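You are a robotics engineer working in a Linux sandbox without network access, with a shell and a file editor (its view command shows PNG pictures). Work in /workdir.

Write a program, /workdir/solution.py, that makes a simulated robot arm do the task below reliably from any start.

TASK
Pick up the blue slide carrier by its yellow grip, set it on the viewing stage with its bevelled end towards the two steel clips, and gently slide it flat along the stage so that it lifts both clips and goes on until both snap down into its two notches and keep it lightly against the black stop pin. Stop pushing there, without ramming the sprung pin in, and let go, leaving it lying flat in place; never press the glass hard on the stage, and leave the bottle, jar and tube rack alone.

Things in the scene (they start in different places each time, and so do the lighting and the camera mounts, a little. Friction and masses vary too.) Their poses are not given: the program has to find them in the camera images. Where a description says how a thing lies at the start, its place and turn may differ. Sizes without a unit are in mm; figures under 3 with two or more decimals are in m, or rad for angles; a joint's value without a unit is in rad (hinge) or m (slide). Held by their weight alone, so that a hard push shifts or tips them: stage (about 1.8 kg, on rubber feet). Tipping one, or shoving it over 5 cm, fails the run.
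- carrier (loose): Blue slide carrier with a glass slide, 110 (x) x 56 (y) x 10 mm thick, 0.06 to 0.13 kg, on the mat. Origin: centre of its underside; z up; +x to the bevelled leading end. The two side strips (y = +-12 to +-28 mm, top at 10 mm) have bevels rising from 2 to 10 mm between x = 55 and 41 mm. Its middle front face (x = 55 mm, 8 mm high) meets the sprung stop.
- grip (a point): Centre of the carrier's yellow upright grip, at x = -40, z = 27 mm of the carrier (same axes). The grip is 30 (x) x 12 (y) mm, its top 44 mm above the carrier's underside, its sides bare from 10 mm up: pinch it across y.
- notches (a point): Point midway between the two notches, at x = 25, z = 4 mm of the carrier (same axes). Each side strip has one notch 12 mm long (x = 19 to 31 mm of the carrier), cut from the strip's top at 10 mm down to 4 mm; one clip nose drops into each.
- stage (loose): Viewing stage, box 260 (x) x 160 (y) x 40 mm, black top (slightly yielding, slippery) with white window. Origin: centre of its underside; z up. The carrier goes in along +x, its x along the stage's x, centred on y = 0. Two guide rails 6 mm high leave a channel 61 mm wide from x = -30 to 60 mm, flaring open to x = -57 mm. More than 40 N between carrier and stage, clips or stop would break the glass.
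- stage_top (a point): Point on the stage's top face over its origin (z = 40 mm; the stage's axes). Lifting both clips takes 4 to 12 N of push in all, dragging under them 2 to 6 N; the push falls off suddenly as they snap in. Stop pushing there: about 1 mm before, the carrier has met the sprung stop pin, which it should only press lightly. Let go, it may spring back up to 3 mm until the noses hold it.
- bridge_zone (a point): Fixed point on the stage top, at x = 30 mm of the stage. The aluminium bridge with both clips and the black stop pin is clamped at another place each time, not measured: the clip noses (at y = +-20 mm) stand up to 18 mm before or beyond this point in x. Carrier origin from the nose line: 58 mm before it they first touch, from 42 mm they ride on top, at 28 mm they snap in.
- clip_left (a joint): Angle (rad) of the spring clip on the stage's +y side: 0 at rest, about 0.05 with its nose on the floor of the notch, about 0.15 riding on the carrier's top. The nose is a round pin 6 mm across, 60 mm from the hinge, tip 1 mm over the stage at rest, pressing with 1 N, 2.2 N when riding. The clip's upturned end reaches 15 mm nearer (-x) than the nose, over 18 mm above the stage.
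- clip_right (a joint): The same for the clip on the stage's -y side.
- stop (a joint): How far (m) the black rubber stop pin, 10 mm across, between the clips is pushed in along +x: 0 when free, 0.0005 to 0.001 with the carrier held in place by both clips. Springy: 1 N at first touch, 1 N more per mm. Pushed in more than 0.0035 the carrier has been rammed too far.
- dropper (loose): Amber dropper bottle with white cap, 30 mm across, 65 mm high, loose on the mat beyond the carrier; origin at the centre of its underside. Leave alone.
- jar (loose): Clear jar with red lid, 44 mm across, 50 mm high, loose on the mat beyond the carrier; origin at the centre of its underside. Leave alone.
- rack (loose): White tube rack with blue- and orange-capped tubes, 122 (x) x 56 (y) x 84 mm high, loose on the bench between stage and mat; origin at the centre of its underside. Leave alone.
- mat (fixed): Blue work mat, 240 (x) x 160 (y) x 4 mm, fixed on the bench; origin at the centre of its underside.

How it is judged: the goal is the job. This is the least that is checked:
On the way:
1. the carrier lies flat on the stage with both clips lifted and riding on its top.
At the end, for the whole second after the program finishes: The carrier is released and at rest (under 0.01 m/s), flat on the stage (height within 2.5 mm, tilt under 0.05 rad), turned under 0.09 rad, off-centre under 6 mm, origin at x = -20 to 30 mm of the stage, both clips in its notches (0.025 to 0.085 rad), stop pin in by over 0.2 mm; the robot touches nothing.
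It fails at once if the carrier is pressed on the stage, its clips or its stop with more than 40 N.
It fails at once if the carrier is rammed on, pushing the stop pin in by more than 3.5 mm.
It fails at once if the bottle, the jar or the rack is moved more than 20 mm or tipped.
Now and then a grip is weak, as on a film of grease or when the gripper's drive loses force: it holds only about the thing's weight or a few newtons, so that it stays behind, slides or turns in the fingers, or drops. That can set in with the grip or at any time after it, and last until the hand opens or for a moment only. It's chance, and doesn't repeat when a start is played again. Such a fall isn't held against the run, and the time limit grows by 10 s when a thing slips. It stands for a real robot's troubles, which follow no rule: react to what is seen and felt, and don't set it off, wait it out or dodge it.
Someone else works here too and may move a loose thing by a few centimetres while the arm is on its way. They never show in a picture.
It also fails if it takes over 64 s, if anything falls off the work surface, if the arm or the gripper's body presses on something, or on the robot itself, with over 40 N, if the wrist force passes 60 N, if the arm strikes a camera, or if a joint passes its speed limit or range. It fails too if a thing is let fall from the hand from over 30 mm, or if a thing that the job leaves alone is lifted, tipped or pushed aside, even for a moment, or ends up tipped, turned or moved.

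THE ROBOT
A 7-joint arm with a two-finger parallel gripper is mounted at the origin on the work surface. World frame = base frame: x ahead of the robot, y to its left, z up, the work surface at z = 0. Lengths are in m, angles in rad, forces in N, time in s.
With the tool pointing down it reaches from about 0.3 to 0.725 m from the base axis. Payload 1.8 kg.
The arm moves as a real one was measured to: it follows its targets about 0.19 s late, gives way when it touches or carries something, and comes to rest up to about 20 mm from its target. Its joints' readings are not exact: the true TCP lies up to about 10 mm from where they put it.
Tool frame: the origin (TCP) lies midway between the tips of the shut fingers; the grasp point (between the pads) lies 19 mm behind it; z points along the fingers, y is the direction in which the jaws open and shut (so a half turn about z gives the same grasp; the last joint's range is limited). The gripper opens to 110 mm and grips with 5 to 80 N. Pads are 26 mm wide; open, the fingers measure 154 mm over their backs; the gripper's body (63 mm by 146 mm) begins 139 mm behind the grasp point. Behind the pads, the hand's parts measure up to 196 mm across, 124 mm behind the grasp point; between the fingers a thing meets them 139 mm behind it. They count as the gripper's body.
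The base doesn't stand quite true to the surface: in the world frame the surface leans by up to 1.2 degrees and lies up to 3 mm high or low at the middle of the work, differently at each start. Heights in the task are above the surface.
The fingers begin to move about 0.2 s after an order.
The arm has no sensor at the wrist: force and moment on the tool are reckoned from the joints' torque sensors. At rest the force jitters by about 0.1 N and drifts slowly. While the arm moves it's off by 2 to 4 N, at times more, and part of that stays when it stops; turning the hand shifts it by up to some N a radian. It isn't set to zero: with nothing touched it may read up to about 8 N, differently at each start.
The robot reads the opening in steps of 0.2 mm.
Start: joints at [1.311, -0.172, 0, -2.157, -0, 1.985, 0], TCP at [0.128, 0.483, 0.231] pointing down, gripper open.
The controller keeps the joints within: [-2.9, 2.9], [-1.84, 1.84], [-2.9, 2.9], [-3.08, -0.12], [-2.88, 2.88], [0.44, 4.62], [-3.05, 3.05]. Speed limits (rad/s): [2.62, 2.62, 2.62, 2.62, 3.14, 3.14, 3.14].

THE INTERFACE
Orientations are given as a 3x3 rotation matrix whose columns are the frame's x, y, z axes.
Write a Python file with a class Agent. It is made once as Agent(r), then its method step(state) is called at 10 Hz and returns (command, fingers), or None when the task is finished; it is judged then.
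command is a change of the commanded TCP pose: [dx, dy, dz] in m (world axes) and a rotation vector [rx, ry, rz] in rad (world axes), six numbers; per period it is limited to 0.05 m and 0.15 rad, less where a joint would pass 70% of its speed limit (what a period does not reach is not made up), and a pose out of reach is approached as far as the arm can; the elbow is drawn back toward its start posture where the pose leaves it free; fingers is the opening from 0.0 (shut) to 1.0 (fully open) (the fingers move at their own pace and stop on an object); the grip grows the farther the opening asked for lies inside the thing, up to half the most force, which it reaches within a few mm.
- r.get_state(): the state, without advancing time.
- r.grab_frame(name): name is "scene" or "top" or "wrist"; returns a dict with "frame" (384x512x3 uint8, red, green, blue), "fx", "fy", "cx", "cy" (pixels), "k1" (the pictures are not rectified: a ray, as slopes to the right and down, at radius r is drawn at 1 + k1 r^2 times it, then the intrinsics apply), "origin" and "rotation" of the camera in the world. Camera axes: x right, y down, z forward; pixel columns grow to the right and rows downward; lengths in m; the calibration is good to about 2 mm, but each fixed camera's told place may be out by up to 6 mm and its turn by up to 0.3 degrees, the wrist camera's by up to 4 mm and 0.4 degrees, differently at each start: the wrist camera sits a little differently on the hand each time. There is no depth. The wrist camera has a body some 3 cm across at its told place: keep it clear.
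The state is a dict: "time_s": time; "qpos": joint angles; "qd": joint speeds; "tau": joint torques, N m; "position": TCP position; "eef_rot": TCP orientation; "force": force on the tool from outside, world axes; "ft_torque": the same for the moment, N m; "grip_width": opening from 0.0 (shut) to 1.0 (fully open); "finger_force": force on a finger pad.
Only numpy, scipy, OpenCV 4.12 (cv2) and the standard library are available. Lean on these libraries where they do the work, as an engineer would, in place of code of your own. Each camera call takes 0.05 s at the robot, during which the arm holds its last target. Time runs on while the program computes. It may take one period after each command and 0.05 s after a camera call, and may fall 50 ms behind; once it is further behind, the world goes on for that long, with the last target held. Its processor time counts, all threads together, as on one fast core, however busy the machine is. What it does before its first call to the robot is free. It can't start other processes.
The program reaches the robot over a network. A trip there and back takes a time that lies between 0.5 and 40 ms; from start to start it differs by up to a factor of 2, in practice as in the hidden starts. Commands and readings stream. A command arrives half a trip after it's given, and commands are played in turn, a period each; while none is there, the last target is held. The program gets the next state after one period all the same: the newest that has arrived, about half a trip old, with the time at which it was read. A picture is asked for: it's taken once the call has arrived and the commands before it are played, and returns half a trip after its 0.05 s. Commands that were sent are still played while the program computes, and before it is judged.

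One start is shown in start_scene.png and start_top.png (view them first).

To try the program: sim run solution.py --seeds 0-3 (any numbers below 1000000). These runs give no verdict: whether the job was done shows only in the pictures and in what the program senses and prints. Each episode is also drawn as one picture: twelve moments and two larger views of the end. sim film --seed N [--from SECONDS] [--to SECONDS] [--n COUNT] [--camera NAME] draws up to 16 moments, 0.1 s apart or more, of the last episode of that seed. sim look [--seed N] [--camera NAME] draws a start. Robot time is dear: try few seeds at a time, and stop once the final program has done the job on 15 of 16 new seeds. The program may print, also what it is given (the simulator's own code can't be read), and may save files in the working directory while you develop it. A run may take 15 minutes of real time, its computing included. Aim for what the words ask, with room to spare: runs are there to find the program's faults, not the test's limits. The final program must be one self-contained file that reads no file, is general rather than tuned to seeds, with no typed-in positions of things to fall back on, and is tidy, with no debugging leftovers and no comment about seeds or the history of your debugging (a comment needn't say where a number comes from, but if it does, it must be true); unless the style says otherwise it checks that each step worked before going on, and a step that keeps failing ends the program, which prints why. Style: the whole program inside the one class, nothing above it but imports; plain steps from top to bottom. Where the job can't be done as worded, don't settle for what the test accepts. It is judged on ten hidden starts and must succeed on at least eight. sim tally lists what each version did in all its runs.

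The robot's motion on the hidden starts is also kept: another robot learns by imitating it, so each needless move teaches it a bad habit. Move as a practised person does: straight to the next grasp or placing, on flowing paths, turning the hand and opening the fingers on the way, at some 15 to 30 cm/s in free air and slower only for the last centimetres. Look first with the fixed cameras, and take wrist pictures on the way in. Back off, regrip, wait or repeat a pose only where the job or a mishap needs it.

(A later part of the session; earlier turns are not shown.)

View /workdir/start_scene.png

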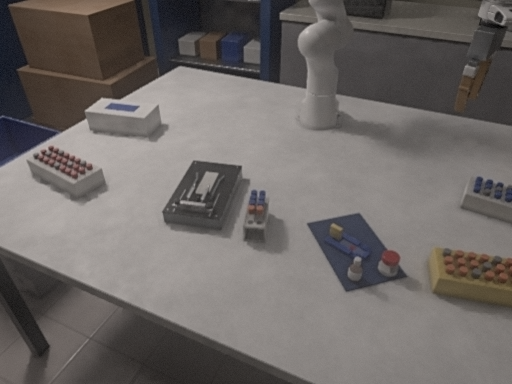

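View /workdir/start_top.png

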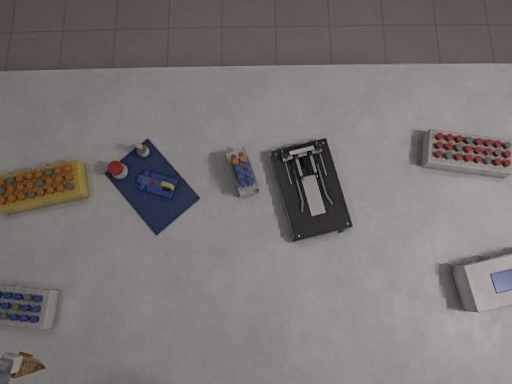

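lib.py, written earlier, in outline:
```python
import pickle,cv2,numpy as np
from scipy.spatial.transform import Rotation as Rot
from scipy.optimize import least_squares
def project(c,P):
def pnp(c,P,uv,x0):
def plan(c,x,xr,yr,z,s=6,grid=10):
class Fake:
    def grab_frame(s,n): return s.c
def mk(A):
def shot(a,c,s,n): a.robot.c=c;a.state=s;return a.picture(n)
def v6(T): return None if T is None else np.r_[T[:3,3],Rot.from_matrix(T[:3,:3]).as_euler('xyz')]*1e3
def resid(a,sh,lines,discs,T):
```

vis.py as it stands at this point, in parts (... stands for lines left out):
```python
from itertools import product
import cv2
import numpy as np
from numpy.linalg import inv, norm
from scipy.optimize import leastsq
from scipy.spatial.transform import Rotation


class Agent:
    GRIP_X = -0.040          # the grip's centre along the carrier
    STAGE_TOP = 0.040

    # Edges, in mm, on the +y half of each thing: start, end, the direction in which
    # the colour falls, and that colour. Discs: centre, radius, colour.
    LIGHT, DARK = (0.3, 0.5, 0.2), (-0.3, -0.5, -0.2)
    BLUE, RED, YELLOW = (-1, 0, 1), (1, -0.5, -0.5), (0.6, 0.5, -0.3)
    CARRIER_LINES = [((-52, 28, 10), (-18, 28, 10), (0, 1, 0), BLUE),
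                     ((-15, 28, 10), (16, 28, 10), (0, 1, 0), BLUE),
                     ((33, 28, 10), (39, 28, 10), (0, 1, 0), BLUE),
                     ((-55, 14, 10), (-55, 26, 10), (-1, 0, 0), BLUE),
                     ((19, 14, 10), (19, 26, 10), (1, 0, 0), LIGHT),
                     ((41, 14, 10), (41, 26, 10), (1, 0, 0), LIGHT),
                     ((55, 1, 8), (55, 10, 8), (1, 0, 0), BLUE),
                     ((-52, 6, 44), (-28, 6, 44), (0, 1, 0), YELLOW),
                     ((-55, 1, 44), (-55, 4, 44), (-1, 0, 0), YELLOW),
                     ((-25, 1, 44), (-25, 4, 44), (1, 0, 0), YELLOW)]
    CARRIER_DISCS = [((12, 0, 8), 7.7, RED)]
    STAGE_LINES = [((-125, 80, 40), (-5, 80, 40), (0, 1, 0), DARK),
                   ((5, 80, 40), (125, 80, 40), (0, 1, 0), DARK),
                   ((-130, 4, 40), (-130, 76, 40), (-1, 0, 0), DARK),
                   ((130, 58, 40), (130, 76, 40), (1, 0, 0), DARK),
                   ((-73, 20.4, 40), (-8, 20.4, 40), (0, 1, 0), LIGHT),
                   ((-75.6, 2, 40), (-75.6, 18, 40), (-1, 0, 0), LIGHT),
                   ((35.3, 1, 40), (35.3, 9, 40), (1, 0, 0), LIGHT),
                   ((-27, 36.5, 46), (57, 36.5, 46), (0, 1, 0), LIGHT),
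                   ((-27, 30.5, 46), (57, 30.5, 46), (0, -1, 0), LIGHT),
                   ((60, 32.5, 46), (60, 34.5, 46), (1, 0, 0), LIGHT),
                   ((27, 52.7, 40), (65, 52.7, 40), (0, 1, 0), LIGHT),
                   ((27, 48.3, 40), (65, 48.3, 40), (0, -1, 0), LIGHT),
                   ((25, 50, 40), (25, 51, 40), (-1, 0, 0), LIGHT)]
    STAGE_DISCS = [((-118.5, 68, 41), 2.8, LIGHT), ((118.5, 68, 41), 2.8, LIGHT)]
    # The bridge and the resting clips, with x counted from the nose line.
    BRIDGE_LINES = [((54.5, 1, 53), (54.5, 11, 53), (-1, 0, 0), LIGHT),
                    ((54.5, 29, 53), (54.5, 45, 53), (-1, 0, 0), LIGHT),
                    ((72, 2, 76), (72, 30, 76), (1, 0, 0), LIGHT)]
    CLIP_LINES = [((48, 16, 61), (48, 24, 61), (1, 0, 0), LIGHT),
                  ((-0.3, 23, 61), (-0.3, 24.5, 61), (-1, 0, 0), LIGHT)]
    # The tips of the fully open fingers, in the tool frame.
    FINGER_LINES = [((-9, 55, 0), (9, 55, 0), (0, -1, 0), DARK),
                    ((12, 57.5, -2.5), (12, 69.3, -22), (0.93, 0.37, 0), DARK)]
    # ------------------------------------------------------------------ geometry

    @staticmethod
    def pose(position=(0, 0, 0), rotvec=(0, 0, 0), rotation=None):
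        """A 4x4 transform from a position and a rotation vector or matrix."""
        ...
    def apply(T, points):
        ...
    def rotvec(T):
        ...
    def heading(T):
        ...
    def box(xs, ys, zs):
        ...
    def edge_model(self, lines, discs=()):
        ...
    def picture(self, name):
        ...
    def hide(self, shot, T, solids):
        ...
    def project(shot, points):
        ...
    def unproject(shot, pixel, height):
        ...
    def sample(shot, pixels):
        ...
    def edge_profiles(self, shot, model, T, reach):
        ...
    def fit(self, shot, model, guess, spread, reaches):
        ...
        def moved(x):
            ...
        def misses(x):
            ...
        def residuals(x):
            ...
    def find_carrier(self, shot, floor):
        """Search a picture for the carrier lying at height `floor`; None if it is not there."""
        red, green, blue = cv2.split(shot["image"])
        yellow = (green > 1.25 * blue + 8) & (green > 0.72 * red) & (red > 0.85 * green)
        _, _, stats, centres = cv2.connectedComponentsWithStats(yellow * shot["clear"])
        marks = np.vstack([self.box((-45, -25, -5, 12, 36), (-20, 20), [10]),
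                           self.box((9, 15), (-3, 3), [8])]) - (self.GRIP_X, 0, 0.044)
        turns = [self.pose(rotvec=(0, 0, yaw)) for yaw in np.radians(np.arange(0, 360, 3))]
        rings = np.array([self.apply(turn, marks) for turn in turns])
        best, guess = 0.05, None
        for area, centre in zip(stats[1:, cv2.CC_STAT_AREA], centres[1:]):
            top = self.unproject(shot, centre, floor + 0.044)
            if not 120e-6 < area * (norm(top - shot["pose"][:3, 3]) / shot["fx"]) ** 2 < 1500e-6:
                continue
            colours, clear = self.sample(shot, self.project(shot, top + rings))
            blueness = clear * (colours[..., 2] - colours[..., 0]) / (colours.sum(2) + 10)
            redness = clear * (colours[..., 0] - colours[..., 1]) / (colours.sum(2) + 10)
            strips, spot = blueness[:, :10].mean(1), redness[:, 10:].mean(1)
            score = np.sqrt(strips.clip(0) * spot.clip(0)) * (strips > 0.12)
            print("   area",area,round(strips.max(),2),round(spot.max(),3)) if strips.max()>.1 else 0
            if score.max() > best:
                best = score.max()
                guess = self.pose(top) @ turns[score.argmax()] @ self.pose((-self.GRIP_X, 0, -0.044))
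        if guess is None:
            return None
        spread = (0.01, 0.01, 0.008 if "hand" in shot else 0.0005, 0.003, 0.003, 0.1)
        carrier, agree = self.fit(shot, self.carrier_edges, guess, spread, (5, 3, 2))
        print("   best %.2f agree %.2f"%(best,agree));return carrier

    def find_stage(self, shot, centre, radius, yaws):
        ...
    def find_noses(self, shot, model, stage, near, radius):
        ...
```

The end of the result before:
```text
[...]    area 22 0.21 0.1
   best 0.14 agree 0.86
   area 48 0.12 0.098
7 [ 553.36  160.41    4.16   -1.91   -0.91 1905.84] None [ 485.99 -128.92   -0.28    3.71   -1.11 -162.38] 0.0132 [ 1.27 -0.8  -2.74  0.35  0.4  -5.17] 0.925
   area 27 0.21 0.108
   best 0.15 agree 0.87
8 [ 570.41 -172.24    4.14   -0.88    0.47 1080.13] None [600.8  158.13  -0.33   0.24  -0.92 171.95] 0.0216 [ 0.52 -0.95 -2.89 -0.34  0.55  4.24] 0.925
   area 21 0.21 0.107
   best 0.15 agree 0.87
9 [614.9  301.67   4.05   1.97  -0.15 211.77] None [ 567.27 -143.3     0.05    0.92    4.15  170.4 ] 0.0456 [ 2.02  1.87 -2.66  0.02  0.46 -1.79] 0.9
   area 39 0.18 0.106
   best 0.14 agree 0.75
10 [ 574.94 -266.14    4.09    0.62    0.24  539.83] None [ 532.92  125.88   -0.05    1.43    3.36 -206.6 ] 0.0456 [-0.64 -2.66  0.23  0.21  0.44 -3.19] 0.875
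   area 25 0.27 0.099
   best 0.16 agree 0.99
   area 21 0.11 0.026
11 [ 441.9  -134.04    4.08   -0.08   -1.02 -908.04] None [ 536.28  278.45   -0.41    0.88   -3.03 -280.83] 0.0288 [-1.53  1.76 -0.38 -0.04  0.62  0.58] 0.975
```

```bash
cd /workdir; cat > m4.py <<'E'
from lib import *
for s,(u,v) in {3:(232,176),4:(323,232),6:(344,204),0:(317,168),9:(157,205)}.items():
    f=cv2.GaussianBlur(pickle.load(open(f'data/start{s}.pkl','rb'))['top']['frame'].astype(np.float32),(0,0),.7)
    w=f[v-7:v+8,u-7:u+8].reshape(-1,3); y=(w[:,0]+w[:,1])/2/w[:,2]; o=np.argsort(-y)
    t=f[100:330,120:400].reshape(-1,3)
    print(s,w[o[2]],w[o[10]],w[o[20]],y[o[[2,10,20,30,40]]],np.median(t,0),np.percentile((t[:,0]+t[:,1])/2/(t[:,2]+1),[50,95]))
E
python3 m4.py
```

```text
3 [148.93 134.15 100.94] [146.7  133.24 103.97] [115.79 104.94  85.88] [1.4  1.35 1.29 1.26 1.2 ] [130.83 127.2  121.68] [1.05 1.06]
4 [154.9  140.2  103.13] [137.53 125.08  95.03] [152.43 140.07 111.18] [1.43 1.38 1.32 1.26 1.2 ] [132.42 124.8  123.35] [1.04 1.04]
6 [129.54 119.6   89.37] [126.9  117.84  90.06] [92.02 85.49 68.25] [1.39 1.36 1.3  1.26 1.19] [120.97 117.7  116.36] [1.02 1.02]
0 [150.59 140.73  91.89] [151.12 142.24  97.78] [131.25 124.51  89.14] [1.59 1.5  1.43 1.35 1.32] [135.47 131.13 125.33] [1.06 1.06]
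9 [104.14  88.79  60.22] [94.48 80.8  57.08] [148.43 130.58  96.24] [1.6  1.54 1.45 1.4  1.31] [131.87 126.72 118.84] [1.08 1.08]
```

```bash
cd /workdir; python3 - <<'E'
v=open('vision.txt').read()
v=v.replace('''        yellow = (green > 1.25 * blue + 8) & (green > 0.72 * red) & (red > 0.85 * green)
''','''        warmth = (red + green) / (2 * blue + 6)
        warm = warmth > 1.14 * max(np.median(warmth[::8, ::8]), 1)
        yellow = warm & (green > 0.72 * red) & (red > 0.85 * green)
''').replace('if not 120e-6 <','if not 80e-6 <')
open('vision.txt','w').write(v)
c=open('consts.txt').read()
c=c.replace('(-9, 55, 0), (9, 55, 0)','(-9, 55.3, 0), (9, 55.3, 0)')
c=c.replace('''    STAGE_TOP = 0.040
''','''    TIP_Z = 0.015            # fingertips above the carrier's underside when gripping
    MAT_TOP = 0.004
    STAGE_TOP = 0.040
    LANDING = 0.077          # carrier origin before the nose line: clear of the clips' ends
    SEATED = 0.028           # the same with both noses in their notches
    OPEN, SHUT = 0.36, 0.0
    DOWN = np.diag([1.0, -1.0, -1.0, 1.0])   # tool axes in the axes of the thing below it
''')
open('consts.txt','w').write('    """Puts the slide carrier under the stage\'s clips, guided by the wrist camera."""\n\n'+c)
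E
cat > main.txt <<'E'

    def __init__(self, r):
        cv2.setNumThreads(1)
        self.robot = r
        self.carrier_edges = self.edge_model(self.CARRIER_LINES, self.CARRIER_DISCS)
        self.stage_edges = self.edge_model(self.STAGE_LINES, self.STAGE_DISCS)
        self.bridge_edges = self.edge_model(self.BRIDGE_LINES)
        self.clip_edges = self.edge_model(self.BRIDGE_LINES + self.CLIP_LINES)
        self.steps = self.run()

    def step(self, state):
        self.state = state
        try:
            return next(self.steps, None)
        except RuntimeError as reason:
            print("Stopped:", reason)
            return None

    def run(self):
        self.start_motion()
        self.survey()
        yield from self.reach()
        yield from self.grip()
        yield from self.carry()
        yield from self.set_down()
        yield from self.slide()
        yield from self.let_go()

    def survey(self):
        top = self.picture("top")
        self.carrier = self.find_carrier(top, self.MAT_TOP)
        self.stage = self.find_stage(top, np.array([0.5, 0, 0]), 0.45, np.radians(np.arange(0, 360, 8)))
        self.noses = self.find_noses(top, self.clip_edges, self.stage, 0.030, 0.024)
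        shot = self.robot.grab_frame("wrist")
        self.mount = self.told_mount = inv(self.hand()) @ self.pose(shot["origin"], rotation=shot["rotation"])
        shot = self.picture("wrist")
        shot["clear"][:] = 1
        hand, agree = self.fit(shot, self.edge_model(self.FINGER_LINES), shot["hand"],
                               (0.003, 0.003, 0.003, 0.002, 0.002, 0.002), (8, 4, 2))
        if agree > 0.6:
            self.mount = inv(hand) @ shot["pose"]

    def reach(self):
        self.fingers = self.OPEN
        seen = 0
        for tick in range(150):
            goal = self.coordinates(self.carrier @ self.pose((self.GRIP_X, 0, self.TIP_Z)) @ self.DOWN)
            goal = self.within_wrist_range(goal)
            away = self.away(goal)
            height = self.state["position"][2] - goal[2]
            if away < 0.13 and height > 0.03 and tick % 3 == 0:
                carrier = self.find_carrier(self.picture("wrist"), self.carrier[2, 3])
                if carrier is not None:
                    self.carrier, seen = carrier, seen + 1
            if away < 0.003 and abs(height) < 0.002:
                return True
            goal[2] += max(np.interp(away, (0.007, 0.015, 0.04, 0.12, 0.4), (0, 0.05, 0.09, 0.13, 0.2)),
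                           0 if seen else 0.1)
            yield self.steer(goal, climb=np.interp(height, (0.02, 0.08), (0.05, 0.2)))

    def grip(self):
        self.fingers = self.SHUT
        for tick in range(20):
            yield self.drive(np.zeros(6))
            if self.state["finger_force"] > 15:
                break
        self.held = inv(self.hand()) @ self.carrier
        self.pick = self.hand()
        self.watch_carrier(self.picture("wrist"), (0.003, 0.003, 0.001, 0.01, 0.003, 0.05))

    def watch_carrier(self, shot, spread=(0.002, 0.001, 0.0005, 0.002, 0.01, 0.01)):
        clip = self.box((-16, 60), (14, 26), (58, 72))
        shot = self.hide(shot, self.stage @ self.pose((self.noses, 0, 0)), [clip, clip * [1, -1, 1]]) if self.on_stage()[2, 3] < 0.06 else shot
        self.carrier, self.agree = self.fit(shot, self.carrier_edges, shot["hand"] @ self.held, spread, (5, 2))
        self.held = inv(shot["hand"]) @ self.carrier

    def on_stage(self):
        return inv(self.stage) @ self.hand() @ self.held

    def watch_stage(self, shot, search):
        shot = self.hide(shot, self.carrier, [self.box((-56, 56), (-28.5, 28.5), (0, 10))])
        if search:
            stage = self.find_stage(shot, self.stage[:3, 3], 0.07, self.heading(self.stage) + np.arange(-0.4, 0.41, 0.08))
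        else:
            stage, agree = self.fit(shot, self.stage_edges, self.stage, (0.002, 0.002, 0.001, 0.001, 0.001, 0.01), (4, 2))
            self.sagree = agree
            if agree < 0.5:
                stage = None
        if stage is None:
            return False
        self.stage = stage
        resting = self.noses - self.on_stage()[0, 3] > 0.060
        noses = self.find_noses(shot, self.clip_edges if resting else self.bridge_edges, stage, self.noses, 0.004)
        self.rawnoses = noses
        if noses is not None:
            self.noses += 0.4 * (noses - self.noses)
        return True

    def hand_goal(self, x):
        return self.within_wrist_range(self.coordinates(self.stage @ self.pose((x, 0, self.STAGE_TOP)) @ inv(self.held)))

    def carry(self):
        seen = False
        clear = False
        for tick in range(150):
            goal = self.hand_goal(self.noses - self.LANDING)
            away = self.away(goal)
            height = self.state["position"][2] - goal[2]
            if tick % (2 if away < 0.02 else 4) == 1:
                shot = self.picture("wrist")
                self.watch_carrier(shot)
                if away < 0.12:
                    seen = self.watch_stage(shot, not seen)
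            if seen and away < 0.0015 and height < 0.016:
                return True
            goal[2] += max(np.interp(away, (0.004, 0.012, 0.04, 0.1), (0.011, 0.04, 0.07, 0.115)), 0 if seen else 0.06)
            clear = clear or self.ref[2] > self.pick[2, 3] + 0.07
            if not clear:
                goal = np.r_[self.ref[:2], goal[2], self.ref[3:]]
            yield self.steer(goal, climb=0.25 if away > 0.1 else np.interp(height, (0.02, 0.08), (0.05, 0.2)))

    def set_down(self):
        rest = self.state["force"][2]
        for tick in range(40):
            goal = self.hand_goal(self.noses - self.LANDING)
            goal[2] -= 0.006
            yield self.steer(goal, climb=0.02, trimmed=(1, 1, 0, 1, 1, 1))
            if tick % 2:
                shot = self.picture("wrist")
                self.watch_carrier(shot)
                self.watch_stage(shot, False)
            if self.state["force"][2] - rest > 4 and self.on_stage()[2, 3] < 0.043 or self.ref[2] < goal[2] + 0.0005:
                return True

    def slide(self):
        level = self.coordinates(self.hand())
        for tick in range(100):
            shot = self.picture("wrist")
            self.watch_carrier(shot)
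            self.watch_stage(shot, False)
            x = (inv(self.stage) @ self.carrier)[0, 3]
            left = self.noses - x - self.SEATED
            if left < 0:
                break
            forward, side = self.stage[:3, 0], self.stage[:3, 1]
            error = self.hand_goal(x) - self.ref
            move = np.zeros(6)
            move[:3] = forward * np.interp(left, (0.003, 0.02), (0.0004, 0.003)) + side * 0.5 * (side @ error[:3])
            move[5] = 0.5 * error[5]
            yield self.drive(move, trimmed=(1, 1, 0, 1, 1, 1), pushing=forward)

    def let_go(self):
        for tick in range(16):
            if tick == 6:
                self.fingers = self.OPEN
            shot = self.picture("wrist")
            self.held = inv(shot["hand"]) @ self.carrier
            self.watch_carrier(shot)
            self.watch_stage(shot, False)
            yield self.drive(np.zeros(6), trimmed=np.zeros(6))
        goal = self.ref + (0, 0, 0.07, 0, 0, 0)
        for tick in range(8):
            yield self.steer(goal)
        shot = self.picture("wrist")
        self.held = inv(shot["hand"]) @ self.carrier
        self.watch_carrier(shot)
        self.watch_stage(shot, False)
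        yield self.steer(goal)

    # -------------------------------------------------------------------- motion

    def hand(self):
        return self.pose(self.state["position"], rotation=self.state["eef_rot"])

    def coordinates(self, hand):
        """A hand pose as x, y, z, two small tilts and a yaw counted near the planned one."""
        upright = hand @ self.DOWN
        yaw = np.unwrap([self.ref[5], self.heading(upright)])[1]
        return np.r_[hand[:3, 3], -np.arcsin(upright[1, 2]), np.arcsin(upright[0, 2]), yaw]

    def within_wrist_range(self, goal):
        """The goal with its yaw on the turn that the last joint can make."""
        bearing = np.arctan2(goal[1], goal[0])
        turn = np.unwrap([0, goal[5] - bearing])[1]
        return np.r_[goal[:5], bearing + np.clip(turn, -2.9, 2.9)]

    def away(self, goal):
        error = goal - self.coordinates(self.hand())
        return norm(error[:2]) + 0.06 * abs(error[5])

    def start_motion(self):
        self.ref = np.zeros(6)
        self.ref = self.coordinates(self.hand())
        self.sent = self.hand()
        self.move, self.trim = np.zeros(6), np.zeros(6)
        self.plan = [np.r_[self.state["time_s"], self.ref]]

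    def steer(self, goal, climb=0.2, trimmed=np.ones(6)):
        """One period towards the goal, with limited speed and acceleration."""
        error = goal - self.ref
        across = max(norm(error[:2]) / 0.28, abs(error[5]) / 1.3)
        tilt = norm(error[3:5]) / 0.3
        times = np.array([across, across, abs(error[2]) / climb, tilt, tilt, across])
        wanted = 0.1 * error / np.maximum(np.maximum(times, np.sqrt(0.3 * times)), 0.13)
        change = wanted - self.move
        change /= max(1, norm(change[:3]) / 0.008, norm(change[3:]) / 0.04)
        return self.drive(self.move + change, trimmed)

    def drive(self, move, trimmed=np.ones(6), pushing=np.zeros(3)):
        """Advance the planned pose; a slow trim takes out what joint friction holds back."""
        now, plan = self.state["time_s"], np.array(self.plan[-12:])
        due = [np.interp(now - np.array([0.08, 0.18, 0.28]), plan[:, 0], axis).mean() for axis in plan.T[1:]]
        limit = np.repeat([0.004, 0.02], 3)
        error = np.clip(due - self.coordinates(self.hand()), -limit, limit)
        error[:3] -= pushing * (pushing @ error[:3])
        gain = 0.25 / (1 + (norm(self.move[:3]) / 0.015) ** 2 + (self.move[5] / 0.06) ** 2)
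        self.trim = np.clip(self.trim + gain * error * trimmed, -5 * limit, 5 * limit)
        start = max(self.robot.get_state()["time_s"], plan[-1, 0])
        self.plan += [np.r_[start, self.ref], np.r_[start + 0.1, self.ref + move]]
        self.move, self.ref = move, self.ref + move
        aim = self.ref + self.trim
        target = self.pose(aim[:3], (aim[3], aim[4], 0)) @ self.pose(rotvec=(0, 0, aim[5])) @ self.DOWN
        command = np.r_[target[:3, 3] - self.sent[:3, 3], self.rotvec(target @ inv(self.sent))]
        self.sent = target
        return command, self.fingers

E
cat head.txt consts.txt main.txt vision.txt > solution.py
cat > wrap.txt <<'E'


import pickle, time
Base = Agent
class Agent(Base):
    def __init__(s, r):
        super().__init__(r); s.log=[]; s.shots=[]
    def picture(s, name):
        sh=super().picture(name)
        s.shots.append((len(s.log),name,{k:v for k,v in sh.items() if k not in('image','clear')},s.state)); return sh
    def step(s, st):
        t=time.process_time()
        try: o=super().step(st)
        except Exception:
            import traceback; print(traceback.format_exc()); o=None
        g=s.steps.gi_yieldfrom
        d={k:np.copy(getattr(s,k)) for k in('ref','trim','held','carrier','stage','noses','rawnoses','agree','sagree','mount','fingers','lifts') if getattr(s,k,None) is not None}
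        s.log.append(dict(d,st=st,phase=g.__name__ if g else '-',cpu=time.process_time()-t))
        if not hasattr(s,'fh'):
            top=[x for x in s.shots if x[1]=='top'][0][2]
            k=int(abs(top['origin'][0])*1e8)%1000000; print('LOG',k); s.fh=open(f'/workdir/data/r_{k}.pkl','wb'); s.n=0
        pickle.dump((s.log[-1],s.shots[s.n:]),s.fh); s.fh.flush(); s.n=len(s.shots)
        return o
E
cat > go.sh <<'E'
cd /workdir; cat solution.py wrap.txt $2 > dev.py; sim run dev.py --seeds $1 > out.txt; cat out.txt
python3 - <<'P'
import re,os
for s,k in re.findall(r'seed (\d+): .*?LOG (\d+)',open('out.txt').read(),re.S): os.rename(f'data/r_{k}.pkl',f'data/run{s}.pkl')
P
E
cat >> lib.py <<'E'
def load(s):
    f=open(f'data/run{s}.pkl','rb');L=[];S=[]
    while 1:
        try: l,sh=pickle.load(f)
        except EOFError: return L,S
        L.append(l);S+=sh
def hand(st):
    T=np.eye(4);T[:3,:3]=st['eef_rot'];T[:3,3]=st['position'];return T
inv=np.linalg.inv
E
cat > show.py <<'E'
from lib import *
import sys
L,S=load(sys.argv[1]); pics={s[0] for s in S}; D=np.diag([1.,-1,-1,1])
f=lambda v,w=6,p=1:''.join('%*.*f'%(w,p,x) for x in v)
for i,l in enumerate(L):
    if len(sys.argv)>2 and l['phase'] not in sys.argv[2:]: continue
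    st=l['st'];o='%3d %5.2f %-5s%s'%(i,st['time_s'],l['phase'][:5],'*' if i in pics else ' ')
    if 'held' in l and l['phase']!='reach':
        Sg=l['stage'];r=v6(inv(Sg)@(l['carrier'] if i in pics else hand(st)@l['held']));r[0]=l['noses']*1e3-r[0]
        e=Sg[:3,:3].T@((l['ref']+l['trim'])[:3]-st['position'])*1e3
        o+=' rel'+f(r[:3],6,1)+f(r[3:],5,0)+' held'+f(v6(D@l['held'])[:3])+f(v6(D@l['held'])[3:],4,0)+' e'+f(e,5)+' F'+f(Sg[:3,:3].T@st['force'],5)+' n%.1f'%(l.get('rawnoses',l['noses'])*1e3)+' a%.2f %.2f'%(l.get('agree',0),l.get('sagree',0))
    else: o+=' c'+f(v6(l['carrier']),8)+' h'+f(v6(inv(l['carrier'])@hand(st)@D),8)+' F'+f(st['force'])
    print(o,'w%.1f %.0fN'%(st['grip_width']*110,st['finger_force']),'%d'%(l['cpu']*1e3),f(l.get('lifts',[])))
E
bash go.sh 4; python3 show.py 4
```

```text
seed 4: ran (18.59 s)
  peaks (forces smoothed over 0.04 s; joint_speed as a share of its limit): {'wrist_N': 11.31, 'joint_speed': 0.28}
  printed:
    LOG 474832
seed 4 drawn, picture: /workdir/pics/film_14_4.png
1 run
  0  0.00 reach* c   537.5  -167.5     4.1    -1.9    -0.1    45.2 h  -379.5   667.1   226.9     0.7     0.9  1265.8 F  -3.9  -1.3  -0.6 w109.9 0N 128 
  1  0.28 reach  c   537.5  -167.5     4.1    -1.9    -0.1    45.2 h  -379.5   667.1   226.9     0.6     0.9  1265.8 F  -3.8  -1.4  -0.3 w109.9 0N 2 
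  2  0.38 reach  c   537.5  -167.5     4.1    -1.9    -0.1    45.2 h  -379.2   666.1   226.0     0.8     2.8  1264.7 F  -4.0   0.1  -0.8 w109.9 0N 2 
  3  0.47 reach  c   537.5  -167.5     4.1    -1.9    -0.1    45.2 h  -376.6   661.0   222.5     1.6    10.4  1254.7 F  -3.6   3.0  -0.2 w87.3 0N 1 
  4  0.57 reach  c   537.5  -167.5     4.1    -1.9    -0.1    45.2 h  -369.8   648.8   217.3     3.7    21.6  1228.9 F  -4.7   4.2  -1.0 w50.3 0N 1 
  5  0.68 reach  c   537.5  -167.5     4.1    -1.9    -0.1    45.2 h  -358.3   629.9   213.1     6.2    30.4  1190.0 F  -3.4   3.0  -0.5 w40.9 0N 1 
  6  0.78 reach  c   537.5  -167.5     4.1    -1.9    -0.1    45.2 h  -343.1   606.1   211.7     6.6    33.7  1143.9 F  -2.0   1.2  -0.9 w39.7 0N 1 
  7  0.88 reach  c   537.5  -167.5     4.1    -1.9    -0.1    45.2 h  -327.3   580.7   212.7     6.9    29.9  1095.3 F  -1.3   1.1  -0.4 w39.7 0N 1 
  8  0.97 reach  c   537.5  -167.5     4.1    -1.9    -0.1    45.2 h  -312.6   555.2   214.5     7.4    22.1  1046.5 F  -2.2   1.7  -0.0 w39.5 0N 2 
  9  1.07 reach  c   537.5  -167.5     4.1    -1.9    -0.1    45.2 h  -299.2   530.2   215.8     7.8    13.1   998.6 F  -2.8   1.6  -0.9 w39.5 0N 1 
 10  1.18 reach  c   537.5  -167.5     4.1    -1.9    -0.1    45.2 h  -286.3   505.6   216.2     8.1     4.5   950.9 F  -1.1   1.4   1.3 w39.5 0N 3 
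 11  1.27 reach  c   537.5  -167.5     4.1    -1.9    -0.1    45.2 h  -273.8   480.7   215.9     7.9    -1.5   901.5 F  -3.8   1.9  -0.0 w39.5 0N 1 
 12  1.38 reach  c   537.5  -167.5     4.1    -1.9    -0.1    45.2 h  -261.6   455.3   215.4     7.3    -4.3   849.6 F  -2.8   3.1   0.8 w39.5 0N 1 
 13  1.48 reach  c   537.5  -167.5     4.1    -1.9    -0.1    45.2 h  -249.4   429.8   215.1     6.3    -6.0   795.2 F  -3.5   2.4  -0.4 w39.5 0N 1 
 14  1.57 reach  c   537.5  -167.5     4.1    -1.9    -0.1    45.2 h  -237.2   404.4   215.1     5.5    -7.8   742.7 F  -2.6   2.1  -0.3 w39.5 0N 1 
 15  1.68 reach  c   537.5  -167.5     4.1    -1.9    -0.1    45.2 h  -224.9   379.1   215.1     5.5    -9.7   693.5 F  -3.7   3.9  -0.2 w39.5 0N 1 
 16  1.77 reach  c   537.5  -167.5     4.1    -1.9    -0.1    45.2 h  -212.5   353.8   215.2     5.7   -11.9   645.6 F  -4.0   2.1  -0.6 w39.5 0N 1 
 17  1.88 reach  c   537.5  -167.5     4.1    -1.9    -0.1    45.2 h  -200.4   328.3   215.0     6.3   -13.8   598.4 F  -4.0   3.6  -0.6 w39.5 0N 1 
 18  1.98 reach  c   537.5  -167.5     4.1    -1.9    -0.1    45.2 h  -190.4   302.3   213.5     7.4   -12.3   552.0 F  -1.7   3.2  -2.1 w39.5 0N 1 
 19  2.08 reach  c   537.5  -167.5     4.1    -1.9    -0.1    45.2 h  -181.6   276.7   212.7     9.8   -12.1   506.0 F  -1.3   1.9   0.4 w39.5 0N 1 
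 20  2.17 reach  c   537.5  -167.5     4.1    -1.9    -0.1    45.2 h  -173.2   251.3   212.4    12.6   -11.0   459.8 F  -2.3   2.4   0.4 w39.5 0N 1 
 21  2.27 reach  c   537.5  -167.5     4.1    -1.9    -0.1    45.2 h  -163.4   226.5   210.1    15.4   -11.5   413.1 F  -5.5   4.9  -0.5 w39.5 0N 1 
 22  2.38 reach  c   537.5  -167.5     4.1    -1.9    -0.1    45.2 h  -151.7   202.6   205.1    17.8   -14.2   366.2 F  -3.7   2.9   1.9 w39.5 0N 1 
 23  2.48 reach  c   537.5  -167.5     4.1    -1.9    -0.1    45.2 h  -139.3   178.3   198.1    17.4   -15.1   319.9 F  -2.7   5.9  -0.1 w39.5 0N 2 
 24  2.58 reach  c   537.5  -167.5     4.1    -1.9    -0.1    45.2 h  -126.5   152.4   190.3    11.6   -13.8   274.8 F  -3.4   4.7   0.4 w39.5 0N 1 
 25  2.67 reach  c   537.5  -167.5     4.1    -1.9    -0.1    45.2 h  -114.0   125.7   182.4     3.1   -11.5   230.0 F  -2.6   3.9  -1.3 w39.5 0N 1 
 26  2.77 reach  c   537.5  -167.5     4.1    -1.9    -0.1    45.2 h  -101.8   100.7   174.8     0.9   -10.1   183.6 F  -3.6   3.5  -0.3 w39.5 0N 2 
 27  2.88 reach* c   547.8  -172.1    15.8    -8.0     0.8    73.8 h   -97.4    83.6   156.1     8.0   -11.1   107.8 F  -3.2   4.8  -0.2 w39.5 0N 26 
 28  3.04 reach  c   547.8  -172.1    15.8    -8.0     0.8    73.8 h   -80.7    46.1   143.3     5.6    -5.4    42.3 F  -3.2   1.3  -0.8 w39.5 0N 2 
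 29  3.14 reach  c   547.8  -172.1    15.8    -8.0     0.8    73.8 h   -73.6    32.0   136.1     3.1    -0.5    16.4 F  -3.5   4.4   1.1 w39.5 0N 1 
 30  3.24 reach* c   546.0  -171.9    14.5    -8.6     0.9    70.1 h   -63.9    20.1   130.1     3.5    -0.1     4.4 F  -3.5   3.7  -1.8 w39.5 0N 20 
 31  3.41 reach  c   546.0  -171.9    14.5    -8.6     0.9    70.1 h   -52.4     3.1   117.1    -1.8     3.7    -5.1 F  -0.1   1.9   0.8 w39.5 0N 1 
 32  3.51 reach  c   546.0  -171.9    14.5    -8.6     0.9    70.1 h   -48.5    -2.1   109.3    -5.6     7.7    -6.1 F  -1.4   2.9   1.5 w39.5 0N 1 
 33  3.61 reach* c   545.6  -171.1    14.3    -8.7     1.4    73.7 h   -45.0    -4.0    99.5    -6.4     7.0    -9.5 F  -0.7   3.5   1.9 w39.5 0N 16 
 34  3.77 reach  c   545.6  -171.1    14.3    -8.7     1.4    73.7 h   -41.8    -3.9    76.0    -7.3     8.4    -8.6 F  -1.4   4.5   0.7 w39.5 0N 1 
 35  3.88 reach  c   545.6  -171.1    14.3    -8.7     1.4    73.7 h   -41.6    -3.7    61.7    -7.8    11.1    -8.2 F  -1.2   3.8  -0.2 w39.5 0N 1 
 36  3.98 reach* c   546.2  -169.4    13.9    -6.9     1.6    72.9 h   -42.0    -4.8    47.9    -9.3    10.9    -5.6 F  -1.7   3.2   0.9 w39.5 0N 18 
 37  4.14 reach  c   546.2  -169.4    13.9    -6.9     1.6    72.9 h   -42.8    -4.3    27.7    -9.1    14.1    -2.9 F  -1.1   2.9   0.1 w39.5 0N 1 
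 38  4.24 reach  c   546.2  -169.4    13.9    -6.9     1.6    72.9 h   -42.9    -4.4    21.1    -8.9    14.9    -2.0 F  -0.3   1.8   0.1 w39.5 0N 1 
 39  4.34 reach  c   546.2  -169.4    13.9    -6.9     1.6    72.9 h   -41.9    -3.8    17.4    -7.2    12.3    -1.5 F  -1.5   1.4  -0.0 w39.5 0N 0 
 40  4.44 grip   c   546.2  -169.4    13.9    -6.9     1.6    72.9 h   -40.6    -2.8    15.7    -4.7     8.5    -1.0 F  -2.0   3.1   0.3 w39.5 0N 1 
 41  4.54 grip   c   546.2  -169.4    13.9    -6.9     1.6    72.9 h   -39.6    -1.9    14.9    -2.7     5.1    -0.4 F  -2.2   3.1  -0.5 w39.5 0N 1 
 42  4.64 grip   c   546.2  -169.4    13.9    -6.9     1.6    72.9 h   -38.7    -1.4    14.5    -0.9     2.4    -0.4 F  -2.8   2.7  -0.0 w39.5 0N 1 
 43  4.74 grip   c   546.2  -169.4    13.9    -6.9     1.6    72.9 h   -38.0    -1.0    14.1     1.0     0.2    -0.7 F  -2.2   3.2   1.0 w16.9 0N 1 
 44  4.84 carry* rel -90.5-399.5  14.4   -8   -0  332 held  38.5   0.2 -14.0  -4   2   3 e  0.9  1.1  9.7 F -3.8  1.1  3.7 n16.8 a0.93 0.00 w9.9 40N 13 
 45  5.01 carry* rel -90.7-399.5  14.5   -4   -3  329 held  38.5   0.2 -14.1  -4   1   2 e  0.2  1.1 25.9 F -3.4  1.8  1.8 n16.8 a0.94 0.00 w9.9 40N 14 
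 46  5.17 carry  rel -91.3-398.4  15.7   -2   -6  329 held  38.5   0.2 -14.1  -4   1   2 e -0.9 -0.1 49.3 F -3.5  2.8 -2.2 n16.8 a0.94 0.00 w9.9 40N 1 
 47  5.28 carry  rel -93.2-397.4  19.1   -4  -11  333 held  38.5   0.2 -14.1  -4   1   2 e -3.0 -1.2 71.3 F -2.5  0.4 -0.9 n16.8 a0.94 0.00 w9.9 40N 0 
 48  5.38 carry  rel -94.4-396.5  29.3   -6  -15  342 held  38.5   0.2 -14.1  -4   1   2 e -7.5  5.5 86.2 F -3.7  4.5 -4.0 n16.8 a0.94 0.00 w9.9 40N 1 
 49  5.47 carry* rel -94.6-395.2  50.2   -5  -16  348 held  38.4   0.3 -14.5  -4   1   4 e-13.9 18.8 89.4 F -1.2  1.6 -4.8 n16.8 a0.94 0.00 w9.9 40N 14 
 50  5.64 carry  rel -95.2-389.8  92.8   -0  -26  345 held  38.4   0.3 -14.5  -4   1   4 e-23.0 33.6 62.9 F -2.2  1.5 -1.2 n16.8 a0.94 0.00 w9.9 40N 1 
 51  5.74 carry  rel -92.6-383.4 114.6    4  -32  338 held  38.4   0.3 -14.5  -4   1   4 e-29.8 50.1 51.6 F -0.9 -0.6 -2.1 n16.8 a0.94 0.00 w9.9 40N 1 
 52  5.84 carry  rel -86.5-371.0 132.6   10  -30  325 held  38.4   0.3 -14.5  -4   1   4 e-33.8 61.9 35.9 F -1.2 -0.2 -1.6 n16.8 a0.94 0.00 w9.9 40N 0 
 53  5.94 carry* rel -78.9-350.9 148.8   15  -33  311 held  38.4  -0.1 -15.3  -4  -4   7 e-37.2 68.5 14.5 F -2.9 -1.3 -1.6 n16.8 a0.91 0.00 w9.9 40N 11 
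 54  6.11 carry  rel -67.6-314.8 164.0   17  -33  289 held  38.4  -0.1 -15.3  -4  -4   7 e-35.7 55.6 -4.1 F -2.5  2.0 -0.1 n16.8 a0.91 0.00 w9.9 40N 1 
 55  6.21 carry  rel -59.7-296.5 164.6   18  -31  274 held  38.4  -0.1 -15.3  -4  -4   7 e-38.4 62.6 -5.5 F -0.4  1.1  1.5 n16.8 a0.91 0.00 w9.9 40N 1 
 56  6.31 carry  rel -48.3-277.7 159.7   17  -18  254 held  38.4  -0.1 -15.3  -4  -4   7 e-37.7 68.8 -1.1 F -1.9 -1.2 -0.1 n16.8 a0.91 0.00 w9.9 40N 1 
 57  6.41 carry* rel -35.2-253.3 152.9   14  -14  235 held  38.5   0.1 -16.2  -4 -14  11 e-36.2 71.7  4.0 F -1.1  1.0 -1.6 n16.8 a0.89 0.00 w9.9 40N 9 
 58  6.58 carry  rel -17.9-215.7 149.3    6   -5  211 held  38.5   0.1 -16.2  -4 -14  11 e-28.4 56.6  8.7 F -3.1  3.3 -2.9 n16.8 a0.89 0.00 w9.9 40N 1 
 59  6.67 carry  rel -10.2-198.5 149.6    1   -6  195 held  38.5   0.1 -16.2  -4 -14  11 e-31.2 64.6  8.9 F  0.5  2.2 -3.0 n16.8 a0.89 0.00 w9.9 40N 1 
 60  6.78 carry  rel  -3.0-181.0 150.7   -3   -8  174 held  38.5   0.1 -16.2  -4 -14  11 e-34.6 72.3  8.2 F -2.2  1.2 -0.8 n16.8 a0.89 0.00 w9.9 40N 1 
 61  6.88 carry* rel   7.4-158.6 150.3   -7   -9  147 held  38.3  -0.1 -17.1  -3 -13   6 e-35.8 76.8  8.0 F -0.6 -0.8 -1.9 n16.8 a0.99 0.00 w9.9 40N 8 
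 62  7.04 carry  rel  26.4-122.7 150.7  -10  -12  120 held  38.3  -0.1 -17.1  -3 -13   6 e-26.2 64.0  8.6 F -3.7  2.8 -0.6 n16.8 a0.99 0.00 w9.9 40N 1 
 63  7.14 carry  rel  35.6-105.8 151.8  -10  -15  103 held  38.3  -0.1 -17.1  -3 -13   6 e-26.2 70.1  7.9 F -0.9  1.4 -1.6 n16.8 a0.99 0.00 w9.9 40N 1 
 64  7.24 carry  rel  43.8 -88.0 154.1   -9  -20   81 held  38.3  -0.1 -17.1  -3 -13   6 e-25.2 70.3  6.0 F -2.0  0.8 -0.4 n16.8 a0.99 0.00 w9.9 40N 1 
 65  7.34 carry* rel  61.7 -66.2 148.2   12  -14   35 held  38.5   0.1 -16.3  -4 -12   7 e-20.7 64.3 -1.9 F -3.0  2.9 -2.0 n16.6 a0.94 0.00 w9.9 40N 34 
 66  7.51 carry  rel  74.8 -32.2 149.9   18  -16   12 held  38.5   0.1 -16.3  -4 -12   7 e -8.1 38.3-14.8 F -3.5  4.8 -1.7 n16.6 a0.94 0.00 w9.9 40N 1 
 67  7.61 carry* rel  82.3 -19.9 147.3   18   -7   -3 held  38.5  -0.1 -15.7  -4  -8   4 e -0.5 29.2-27.3 F -1.1  3.2 -2.0 n17.1 a0.94 0.99 w9.9 40N 21 
 68  7.78 carry  rel  90.6  -7.4 136.9   12   11  -17 held  38.5  -0.1 -15.7  -4  -8   4 e 12.5 11.7-32.3 F -2.0  2.4 -2.8 n17.1 a0.94 0.99 w9.9 40N 1 
 69  7.88 carry* rel  92.7  -2.8 127.6    7   19  -14 held  38.4  -0.0 -15.2  -4  -8   9 e 16.1  4.7-35.0 F -1.5  3.7 -0.8 n16.9 a0.97 0.99 w9.9 40N 26 
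 70  8.04 carry  rel  88.9   0.4 109.7    2   20   -7 held  38.4  -0.0 -15.2  -4  -8   9 e 13.3  1.7-24.6 F -2.2  4.8 -2.4 n16.9 a0.97 0.99 w9.9 40N 1 
 71  8.14 carry* rel  85.1  -0.4  99.4   -2   26   -9 held  38.3  -0.0 -14.6  -4  -3   8 e 11.2  1.8-23.0 F -1.9  3.8 -1.2 n16.9 a0.95 1.00 w9.9 40N 21 
 72  8.31 carry  rel  80.9  -1.2  86.7   -2   25   -9 held  38.3  -0.0 -14.6  -4  -3   8 e  6.9  3.1-19.2 F -3.3  3.1  0.3 n16.9 a0.95 1.00 w9.9 40N 1 
 73  8.41 carry* rel  79.1  -1.3  81.2   -3   26   -9 held  38.3   0.0 -14.2  -5   0   8 e  6.1  3.2-21.2 F -1.6  4.4 -0.7 n16.9 a0.97 0.99 w9.9 40N 19 
 74  8.57 carry  rel  78.1  -0.4  71.7   -2   17   -6 held  38.3   0.0 -14.2  -5   0   8 e  5.1  2.4-16.1 F -2.0  2.1 -1.3 n16.9 a0.97 0.99 w9.9 40N 2 
 75  8.68 carry* rel  78.2  -0.5  65.9   -3   20   -4 held  38.3   0.1 -13.7  -5   6   8 e  5.9  2.0-13.7 F -0.8  3.0 -0.4 n16.9 a0.99 0.99 w9.9 40N 20 
 76  8.84 carry  rel  78.3  -0.2  57.5   -2   14   -2 held  38.3   0.1 -13.7  -5   6   8 e  6.2  2.0 -6.1 F -2.0  0.3 -1.0 n16.9 a0.99 0.99 w9.9 40N 1 
 77  8.94 set_d* rel  78.0  -0.7  54.0   -3   19   -2 held  38.2   0.1 -13.3  -5  14   6 e  6.3  2.4 -4.5 F -2.5  1.4  0.1 n16.9 a0.99 1.00 w9.9 40N 25 
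 78  9.11 set_d  rel  77.1  -0.6  51.2   -3   13   -1 held  38.2   0.1 -13.3  -5  14   6 e  5.5  2.3 -3.3 F -1.7  3.1  0.4 n16.9 a0.99 1.00 w9.9 40N 1 
 79  9.21 set_d* rel  76.4  -0.3  50.8   -2   11   -1 held  38.2   0.1 -13.0  -5  17   6 e  4.8  2.1 -4.3 F -3.1  4.2  1.9 n16.9 a0.94 1.00 w9.9 40N 23 
 80  9.38 set_d  rel  76.4   0.1  48.9   -1    4   -0 held  38.2   0.1 -13.0  -5  17   6 e  4.8  1.7 -4.1 F -2.9  2.2 -0.1 n16.9 a0.94 1.00 w9.9 40N 1 
 81  9.47 set_d* rel  76.6  -0.2  47.7   -2    6   -0 held  38.2   0.1 -12.9  -6  21   6 e  4.9  1.8 -4.9 F -1.8  2.3  1.8 n16.9 a0.97 0.99 w9.9 40N 25 
 82  9.63 set_d  rel  76.8  -0.5  45.7   -1    3   -0 held  38.2   0.1 -12.9  -6  21   6 e  5.1  2.2 -4.7 F -0.3  2.0  0.3 n16.9 a0.97 0.99 w9.9 40N 1 
 83  9.73 set_d* rel  76.7  -0.7  44.4   -1    7   -2 held  38.2   0.1 -12.7  -6  27   4 e  4.9  2.5 -5.3 F -1.4  2.2 -1.6 n16.9 a0.98 1.00 w9.9 40N 24 
 84  9.89 set_d  rel  76.1  -0.4  43.6   -0    4   -2 held  38.2   0.1 -12.7  -6  27   4 e  4.2  2.3 -6.0 F -1.3  1.7  1.7 n16.9 a0.98 1.00 w9.9 40N 1 
 85  9.99 set_d* rel  75.9   0.1  43.6   -1   11   -6 held  38.0   0.1 -12.9  -6  37  -0 e  3.6  1.7 -7.5 F -1.4  1.9  3.6 n16.9 a0.94 0.99 w9.9 40N 21 
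 86 10.15 set_d  rel  75.5   0.8  43.8   -0    8   -5 held  38.0   0.1 -12.9  -6  37  -0 e  2.8  0.8 -8.7 F -3.7  1.4  5.2 n16.9 a0.94 0.99 w9.9 40N 1 
 87 10.25 set_d* rel  75.0   1.4  43.6   -1   10   -3 held  37.8   0.1 -13.1  -6  44   0 e  1.8 -0.1 -9.2 F -4.6  1.3  7.2 n16.9 a0.94 0.99 w9.9 40N 18 
 88 10.41 slide* rel  74.4   2.4  43.5   -1   14    1 held  37.7   0.1 -13.4  -7  53   2 e  4.2 -1.7 -9.2 F -5.7 -0.7  9.1 n16.9 a0.95 1.00 w9.9 40N 20 
 89 10.57 slide* rel  74.4   2.6  43.3   -2   19    3 held  37.5   0.1 -13.7  -7  62   4 e  7.1 -2.5 -9.2 F -5.5  0.7  9.8 n16.9 a0.98 1.00 w9.9 40N 29 
 90 10.72 slide* rel  73.9   2.6  43.4   -1   21    3 held  37.4   0.1 -13.7  -7  66   4 e  9.7 -3.1 -9.3 F -6.7  2.1  7.4 n16.9 a0.95 1.00 w9.9 40N 20 
 91 10.88 slide* rel  71.8   2.0  43.7    0   20    0 held  37.5   0.1 -13.6  -7  68   5 e 10.7 -3.2 -9.4 F -5.4  4.8  5.7 n16.9 a0.96 1.00 w9.9 40N 16 
 92 11.04 slide* rel  69.3   0.3  43.7    1   23   -3 held  37.5   0.1 -13.7  -7  73   6 e 11.3 -1.8 -9.4 F -3.5  4.5  4.9 n16.9 a0.95 0.99 w9.9 40N 22 
 93 11.20 slide* rel  67.5  -1.3  43.9    1   21   -8 held  37.4   0.1 -13.6  -7  72   5 e 12.3 -0.0 -9.4 F -4.3  4.5  5.5 n17.5 a0.98 1.00 w9.9 40N 25 
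 94 11.36 slide* rel  66.6  -1.8  44.0    1   17  -10 held  37.5   0.2 -13.5  -7  69   6 e 14.0  0.9 -9.3 F -6.3  5.0  6.0 n17.5 a0.97 1.00 w9.9 40N 23 
 95 11.52 slide* rel  64.6  -1.8  43.9    1   16   -8 held  37.5   0.1 -13.6  -7  68   9 e 15.4  1.1 -9.3 F -5.7  4.6  5.4 n17.1 a0.98 0.99 w9.9 40N 26 
 96 11.68 slide* rel  60.8  -1.7  44.0    1   14   -9 held  37.5   0.1 -13.6  -8  68   8 e 14.7  1.4 -9.3 F -3.8  4.7  4.3 n17.0 a0.97 1.00 w9.9 40N 22 
 97 11.83 slide* rel  57.7  -1.5  43.9    1   14   -8 held  37.3   0.1 -13.5  -8  69   6 e 14.2  1.5 -9.2 F -6.8  2.6  8.4 n17.1 a1.00 1.00 w9.9 40N 29 
 98 11.99 slide* rel  57.7  -1.4  43.9   -1   17   -8 held  37.3   0.1 -13.5  -8  72   4 e 17.1  1.5 -9.2 F -7.5  2.8  7.6 n17.1 a0.99 1.00 w9.9 40N 23 
 99 12.15 slide* rel  57.6  -1.3  43.6   -5   20   -5 held  37.3   0.1 -13.5  -8  71   3 e 19.9  1.5 -9.2 F -8.4  3.4  7.5 n17.1 a0.99 1.00 w9.9 40N 23 
100 12.31 slide* rel  55.4  -0.6  43.0   -8   30   -5 held  37.0   0.1 -13.8  -9  79  -0 e 20.6  0.8 -9.0 F -7.6  3.0  7.6 n16.9 a0.92 1.00 w9.9 40N 21 
101 12.47 slide* rel  52.1  -0.1  43.0   -9   33   -3 held  37.0   0.1 -13.9  -9  82  -1 e 20.3  0.2 -8.9 F -9.3  3.3  6.8 n16.8 a0.92 1.00 w9.9 40N 17 
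102 12.62 slide* rel  49.6   0.3  43.1  -10   34   -1 held  37.0   0.1 -13.8  -9  81  -2 e 20.8 -0.5 -8.9 F-11.0  3.8  8.3 n17.2 a0.93 1.00 w9.9 40N 18 
103 12.78 slide* rel  47.8   0.5  42.9  -10   39    3 held  37.0   0.2 -13.9  -9  84   1 e 21.8 -1.0 -8.9 F-10.2  1.9  8.7 n17.0 a0.99 0.99 w9.9 40N 21 
104 12.94 slide* rel  46.0   0.7  42.9  -11   39    6 held  37.0   0.2 -13.7  -9  81   2 e 22.6 -1.5 -8.9 F-11.8  2.5  8.5 n17.2 a0.99 0.99 w9.9 40N 26 
105 13.10 slide* rel  44.3   0.7  43.0  -11   38    6 held  37.0   0.2 -13.6  -9  79   3 e 23.2 -2.2 -8.9 F-12.0  3.3  8.0 n17.1 a1.00 0.98 w9.9 40N 21 
106 13.26 slide* rel  39.7   0.2  43.0  -10   39    4 held  37.0   0.2 -13.6  -9  81   2 e 20.9 -2.2 -8.8 F -7.0  4.9  6.8 n17.5 a0.99 1.00 w9.9 40N 22 
107 13.43 slide* rel  32.6  -0.8  43.1  -10   30    2 held  37.3   0.2 -13.6  -9  75   3 e 15.1 -1.2 -8.7 F -8.0  5.2  5.2 n16.3 a1.00 1.00 w9.9 40N 15 
108 13.59 let_g* rel  26.8  -1.6  42.6   -9   24    2 held  37.2   0.2 -14.1  -9  72   5 e  9.4 -0.3 -8.7 F -8.2  3.9  8.5 n16.8 a0.98 0.98 w9.9 40N 44 
109 13.82 let_g* rel  26.8  -1.6  42.5   -9   23    2 held  37.2   0.2 -14.2  -9  72   6 e  9.4 -0.3 -8.7 F -7.4  3.7  7.5 n16.8 a1.00 0.99 w9.9 40N 25 
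110 13.98 let_g* rel  26.8  -1.6  42.5   -9   21    2 held  37.2   0.2 -14.2  -9  70   6 e  9.4 -0.3 -8.7 F -7.4  3.7  7.7 n16.8 a1.00 1.00 w9.9 40N 13 
111 14.15 let_g* rel  26.8  -1.6  42.5  -10   20    2 held  37.2   0.2 -14.3  -9  69   6 e  9.4 -0.3 -8.7 F -7.3  3.7  7.7 n16.8 a1.00 1.00 w9.9 40N 26 
112 14.32 let_g* rel  26.8  -1.6  42.4  -10   20    4 held  37.2   0.2 -14.3  -9  69   8 e  9.4 -0.3 -8.7 F -7.3  4.0  7.5 n16.8 a1.00 0.99 w9.9 40N 23 
113 14.48 let_g* rel  26.8  -1.6  42.4  -10   24    2 held  37.2   0.2 -14.3  -9  73   6 e  9.4 -0.3 -8.7 F -7.3  4.1  7.5 n16.8 a1.00 0.99 w9.9 40N 16 
114 14.65 let_g* rel  26.8  -1.6  42.4  -10   20    3 held  37.2   0.2 -14.2  -9  70   7 e  9.4 -0.3 -8.7 F -7.5  4.1  7.7 n16.8 a1.00 1.00 w9.9 40N 14 
115 14.82 let_g* rel  26.8  -1.5  42.5  -10   21    4 held  37.2   0.2 -14.2  -9  70   7 e  9.4 -0.3 -8.7 F -7.5  4.1  7.6 n16.8 a0.98 1.00 w9.9 40N 20 
116 14.98 let_g* rel  28.0  -1.6  42.2  -10   20    4 held  35.8   0.8 -13.8  -8  69   8 e  9.2  0.2 -8.1 F -2.8  4.1  0.6 n16.4 a0.95 0.94 w21.5 0N 24 
117 15.15 let_g* rel  27.7  -1.7  41.7   -9    7    8 held  33.9   3.9 -10.5  -2  51  15 e  7.0  3.4 -4.2 F -5.1  0.8  5.8 n16.4 a0.95 0.93 w39.0 3N 27 
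118 15.32 let_g* rel  27.6  -1.6  41.8   -8    0    8 held  33.4   3.6 -10.8  -2  44  15 e  6.4  3.1 -4.5 F -3.8  3.4  2.1 n16.6 a0.94 0.94 w39.5 2N 20 
119 15.48 let_g* rel  27.5  -1.7  41.6   -7   -3    9 held  33.4   3.6 -10.9  -1  41  15 e  6.3  3.1 -4.5 F -4.2  3.2  2.4 n16.6 a0.95 0.96 w39.5 2N 20 
120 15.65 let_g* rel  27.6  -1.6  41.4   -6   -2    9 held  33.3   3.6 -11.1  -0  41  16 e  6.3  3.1 -4.5 F -3.9  3.2  2.7 n16.6 a0.95 0.95 w39.5 2N 18 
121 15.82 let_g* rel  27.6  -1.6  41.3   -6   -4    8 held  33.3   3.6 -11.2   1  40  15 e  6.3  3.1 -4.5 F -4.2  3.1  3.0 n16.6 a0.95 0.94 w39.5 2N 17 
122 15.98 let_g* rel  27.7  -1.6  41.4   -5   -3    8 held  33.3   3.6 -11.1   1  40  14 e  6.3  3.1 -4.5 F -4.3  3.2  2.9 n16.8 a0.95 0.94 w39.5 2N 25 
123 16.15 let_g* rel  27.7  -1.6  41.4   -5   -2    8 held  33.3   3.7 -11.2   2  41  14 e  6.3  3.1 -4.5 F -4.6  3.0  3.2 n16.6 a0.95 0.94 w39.5 2N 25 
124 16.32 let_g  rel  27.7  -1.6  41.4   -5   -2    8 held  33.3   3.7 -11.2   2  41  14 e  7.0  4.2  2.5 F -4.6  2.7  2.7 n16.6 a0.95 0.94 w39.5 2N 1 
125 16.42 let_g  rel  27.7  -1.6  41.4   -5   -2    8 held  33.3   3.7 -11.2   2  41  14 e  7.5  5.0 17.7 F -5.0  2.6  2.8 n16.6 a0.95 0.94 w39.5 2N 1 
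126 16.52 let_g  rel  26.9  -1.3  42.0   -4   -3    8 held  33.3   3.7 -11.2   2  41  14 e  7.1  5.1 34.5 F -3.5  3.6 -0.9 n16.6 a0.95 0.94 w39.5 0N 2 
127 16.62 let_g  rel  23.6   0.4  45.0   -0   -8    8 held  33.3   3.7 -11.2   2  41  14 e  3.7  3.7 45.9 F -3.0  3.0 -2.3 n16.6 a0.95 0.94 w39.5 0N 2 
128 16.72 let_g  rel  19.4   2.5  52.3    1  -11    9 held  33.3   3.7 -11.2   2  41  14 e -1.0  1.7 49.1 F -2.5  2.6 -3.2 n16.6 a0.95 0.94 w39.5 0N 1 
129 16.82 let_g  rel  16.0   4.2  65.0   -0  -14   10 held  33.3   3.7 -11.2   2  41  14 e -5.1  0.1 40.9 F -3.2  1.8 -3.0 n16.6 a0.95 0.94 w39.5 0N 0 
130 16.92 let_g  rel  14.0   5.2  80.2   -0  -17   10 held  33.3   3.7 -11.2   2  41  14 e -8.0 -0.9 27.6 F -1.8  3.0 -1.3 n16.6 a0.95 0.94 w39.5 0N 1 
131 17.02 let_g  rel  13.6   5.6  93.5    1  -19   10 held  33.3   3.7 -11.2   2  41  14 e -9.3 -1.4 15.6 F -0.7  3.7 -1.0 n16.6 a0.95 0.94 w39.5 0N 1 
132 17.12 let_g* rel  27.8  -1.5  41.5   -5   -6    1 held  18.2  -5.1 -70.7  -5  54   4 e -9.2 -1.4  8.5 F -3.5  3.3 -0.5 n17.0 a0.98 0.97 w39.5 0N 26 
133 17.28 -      rel  30.5  -2.4  44.0   -5   -1    2 held  18.2  -5.1 -70.7  -5  54   4 e -6.7 -0.6  5.4 F -1.3  2.8 -1.4 n17.0 a0.98 0.97 w39.5 0N 0
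```

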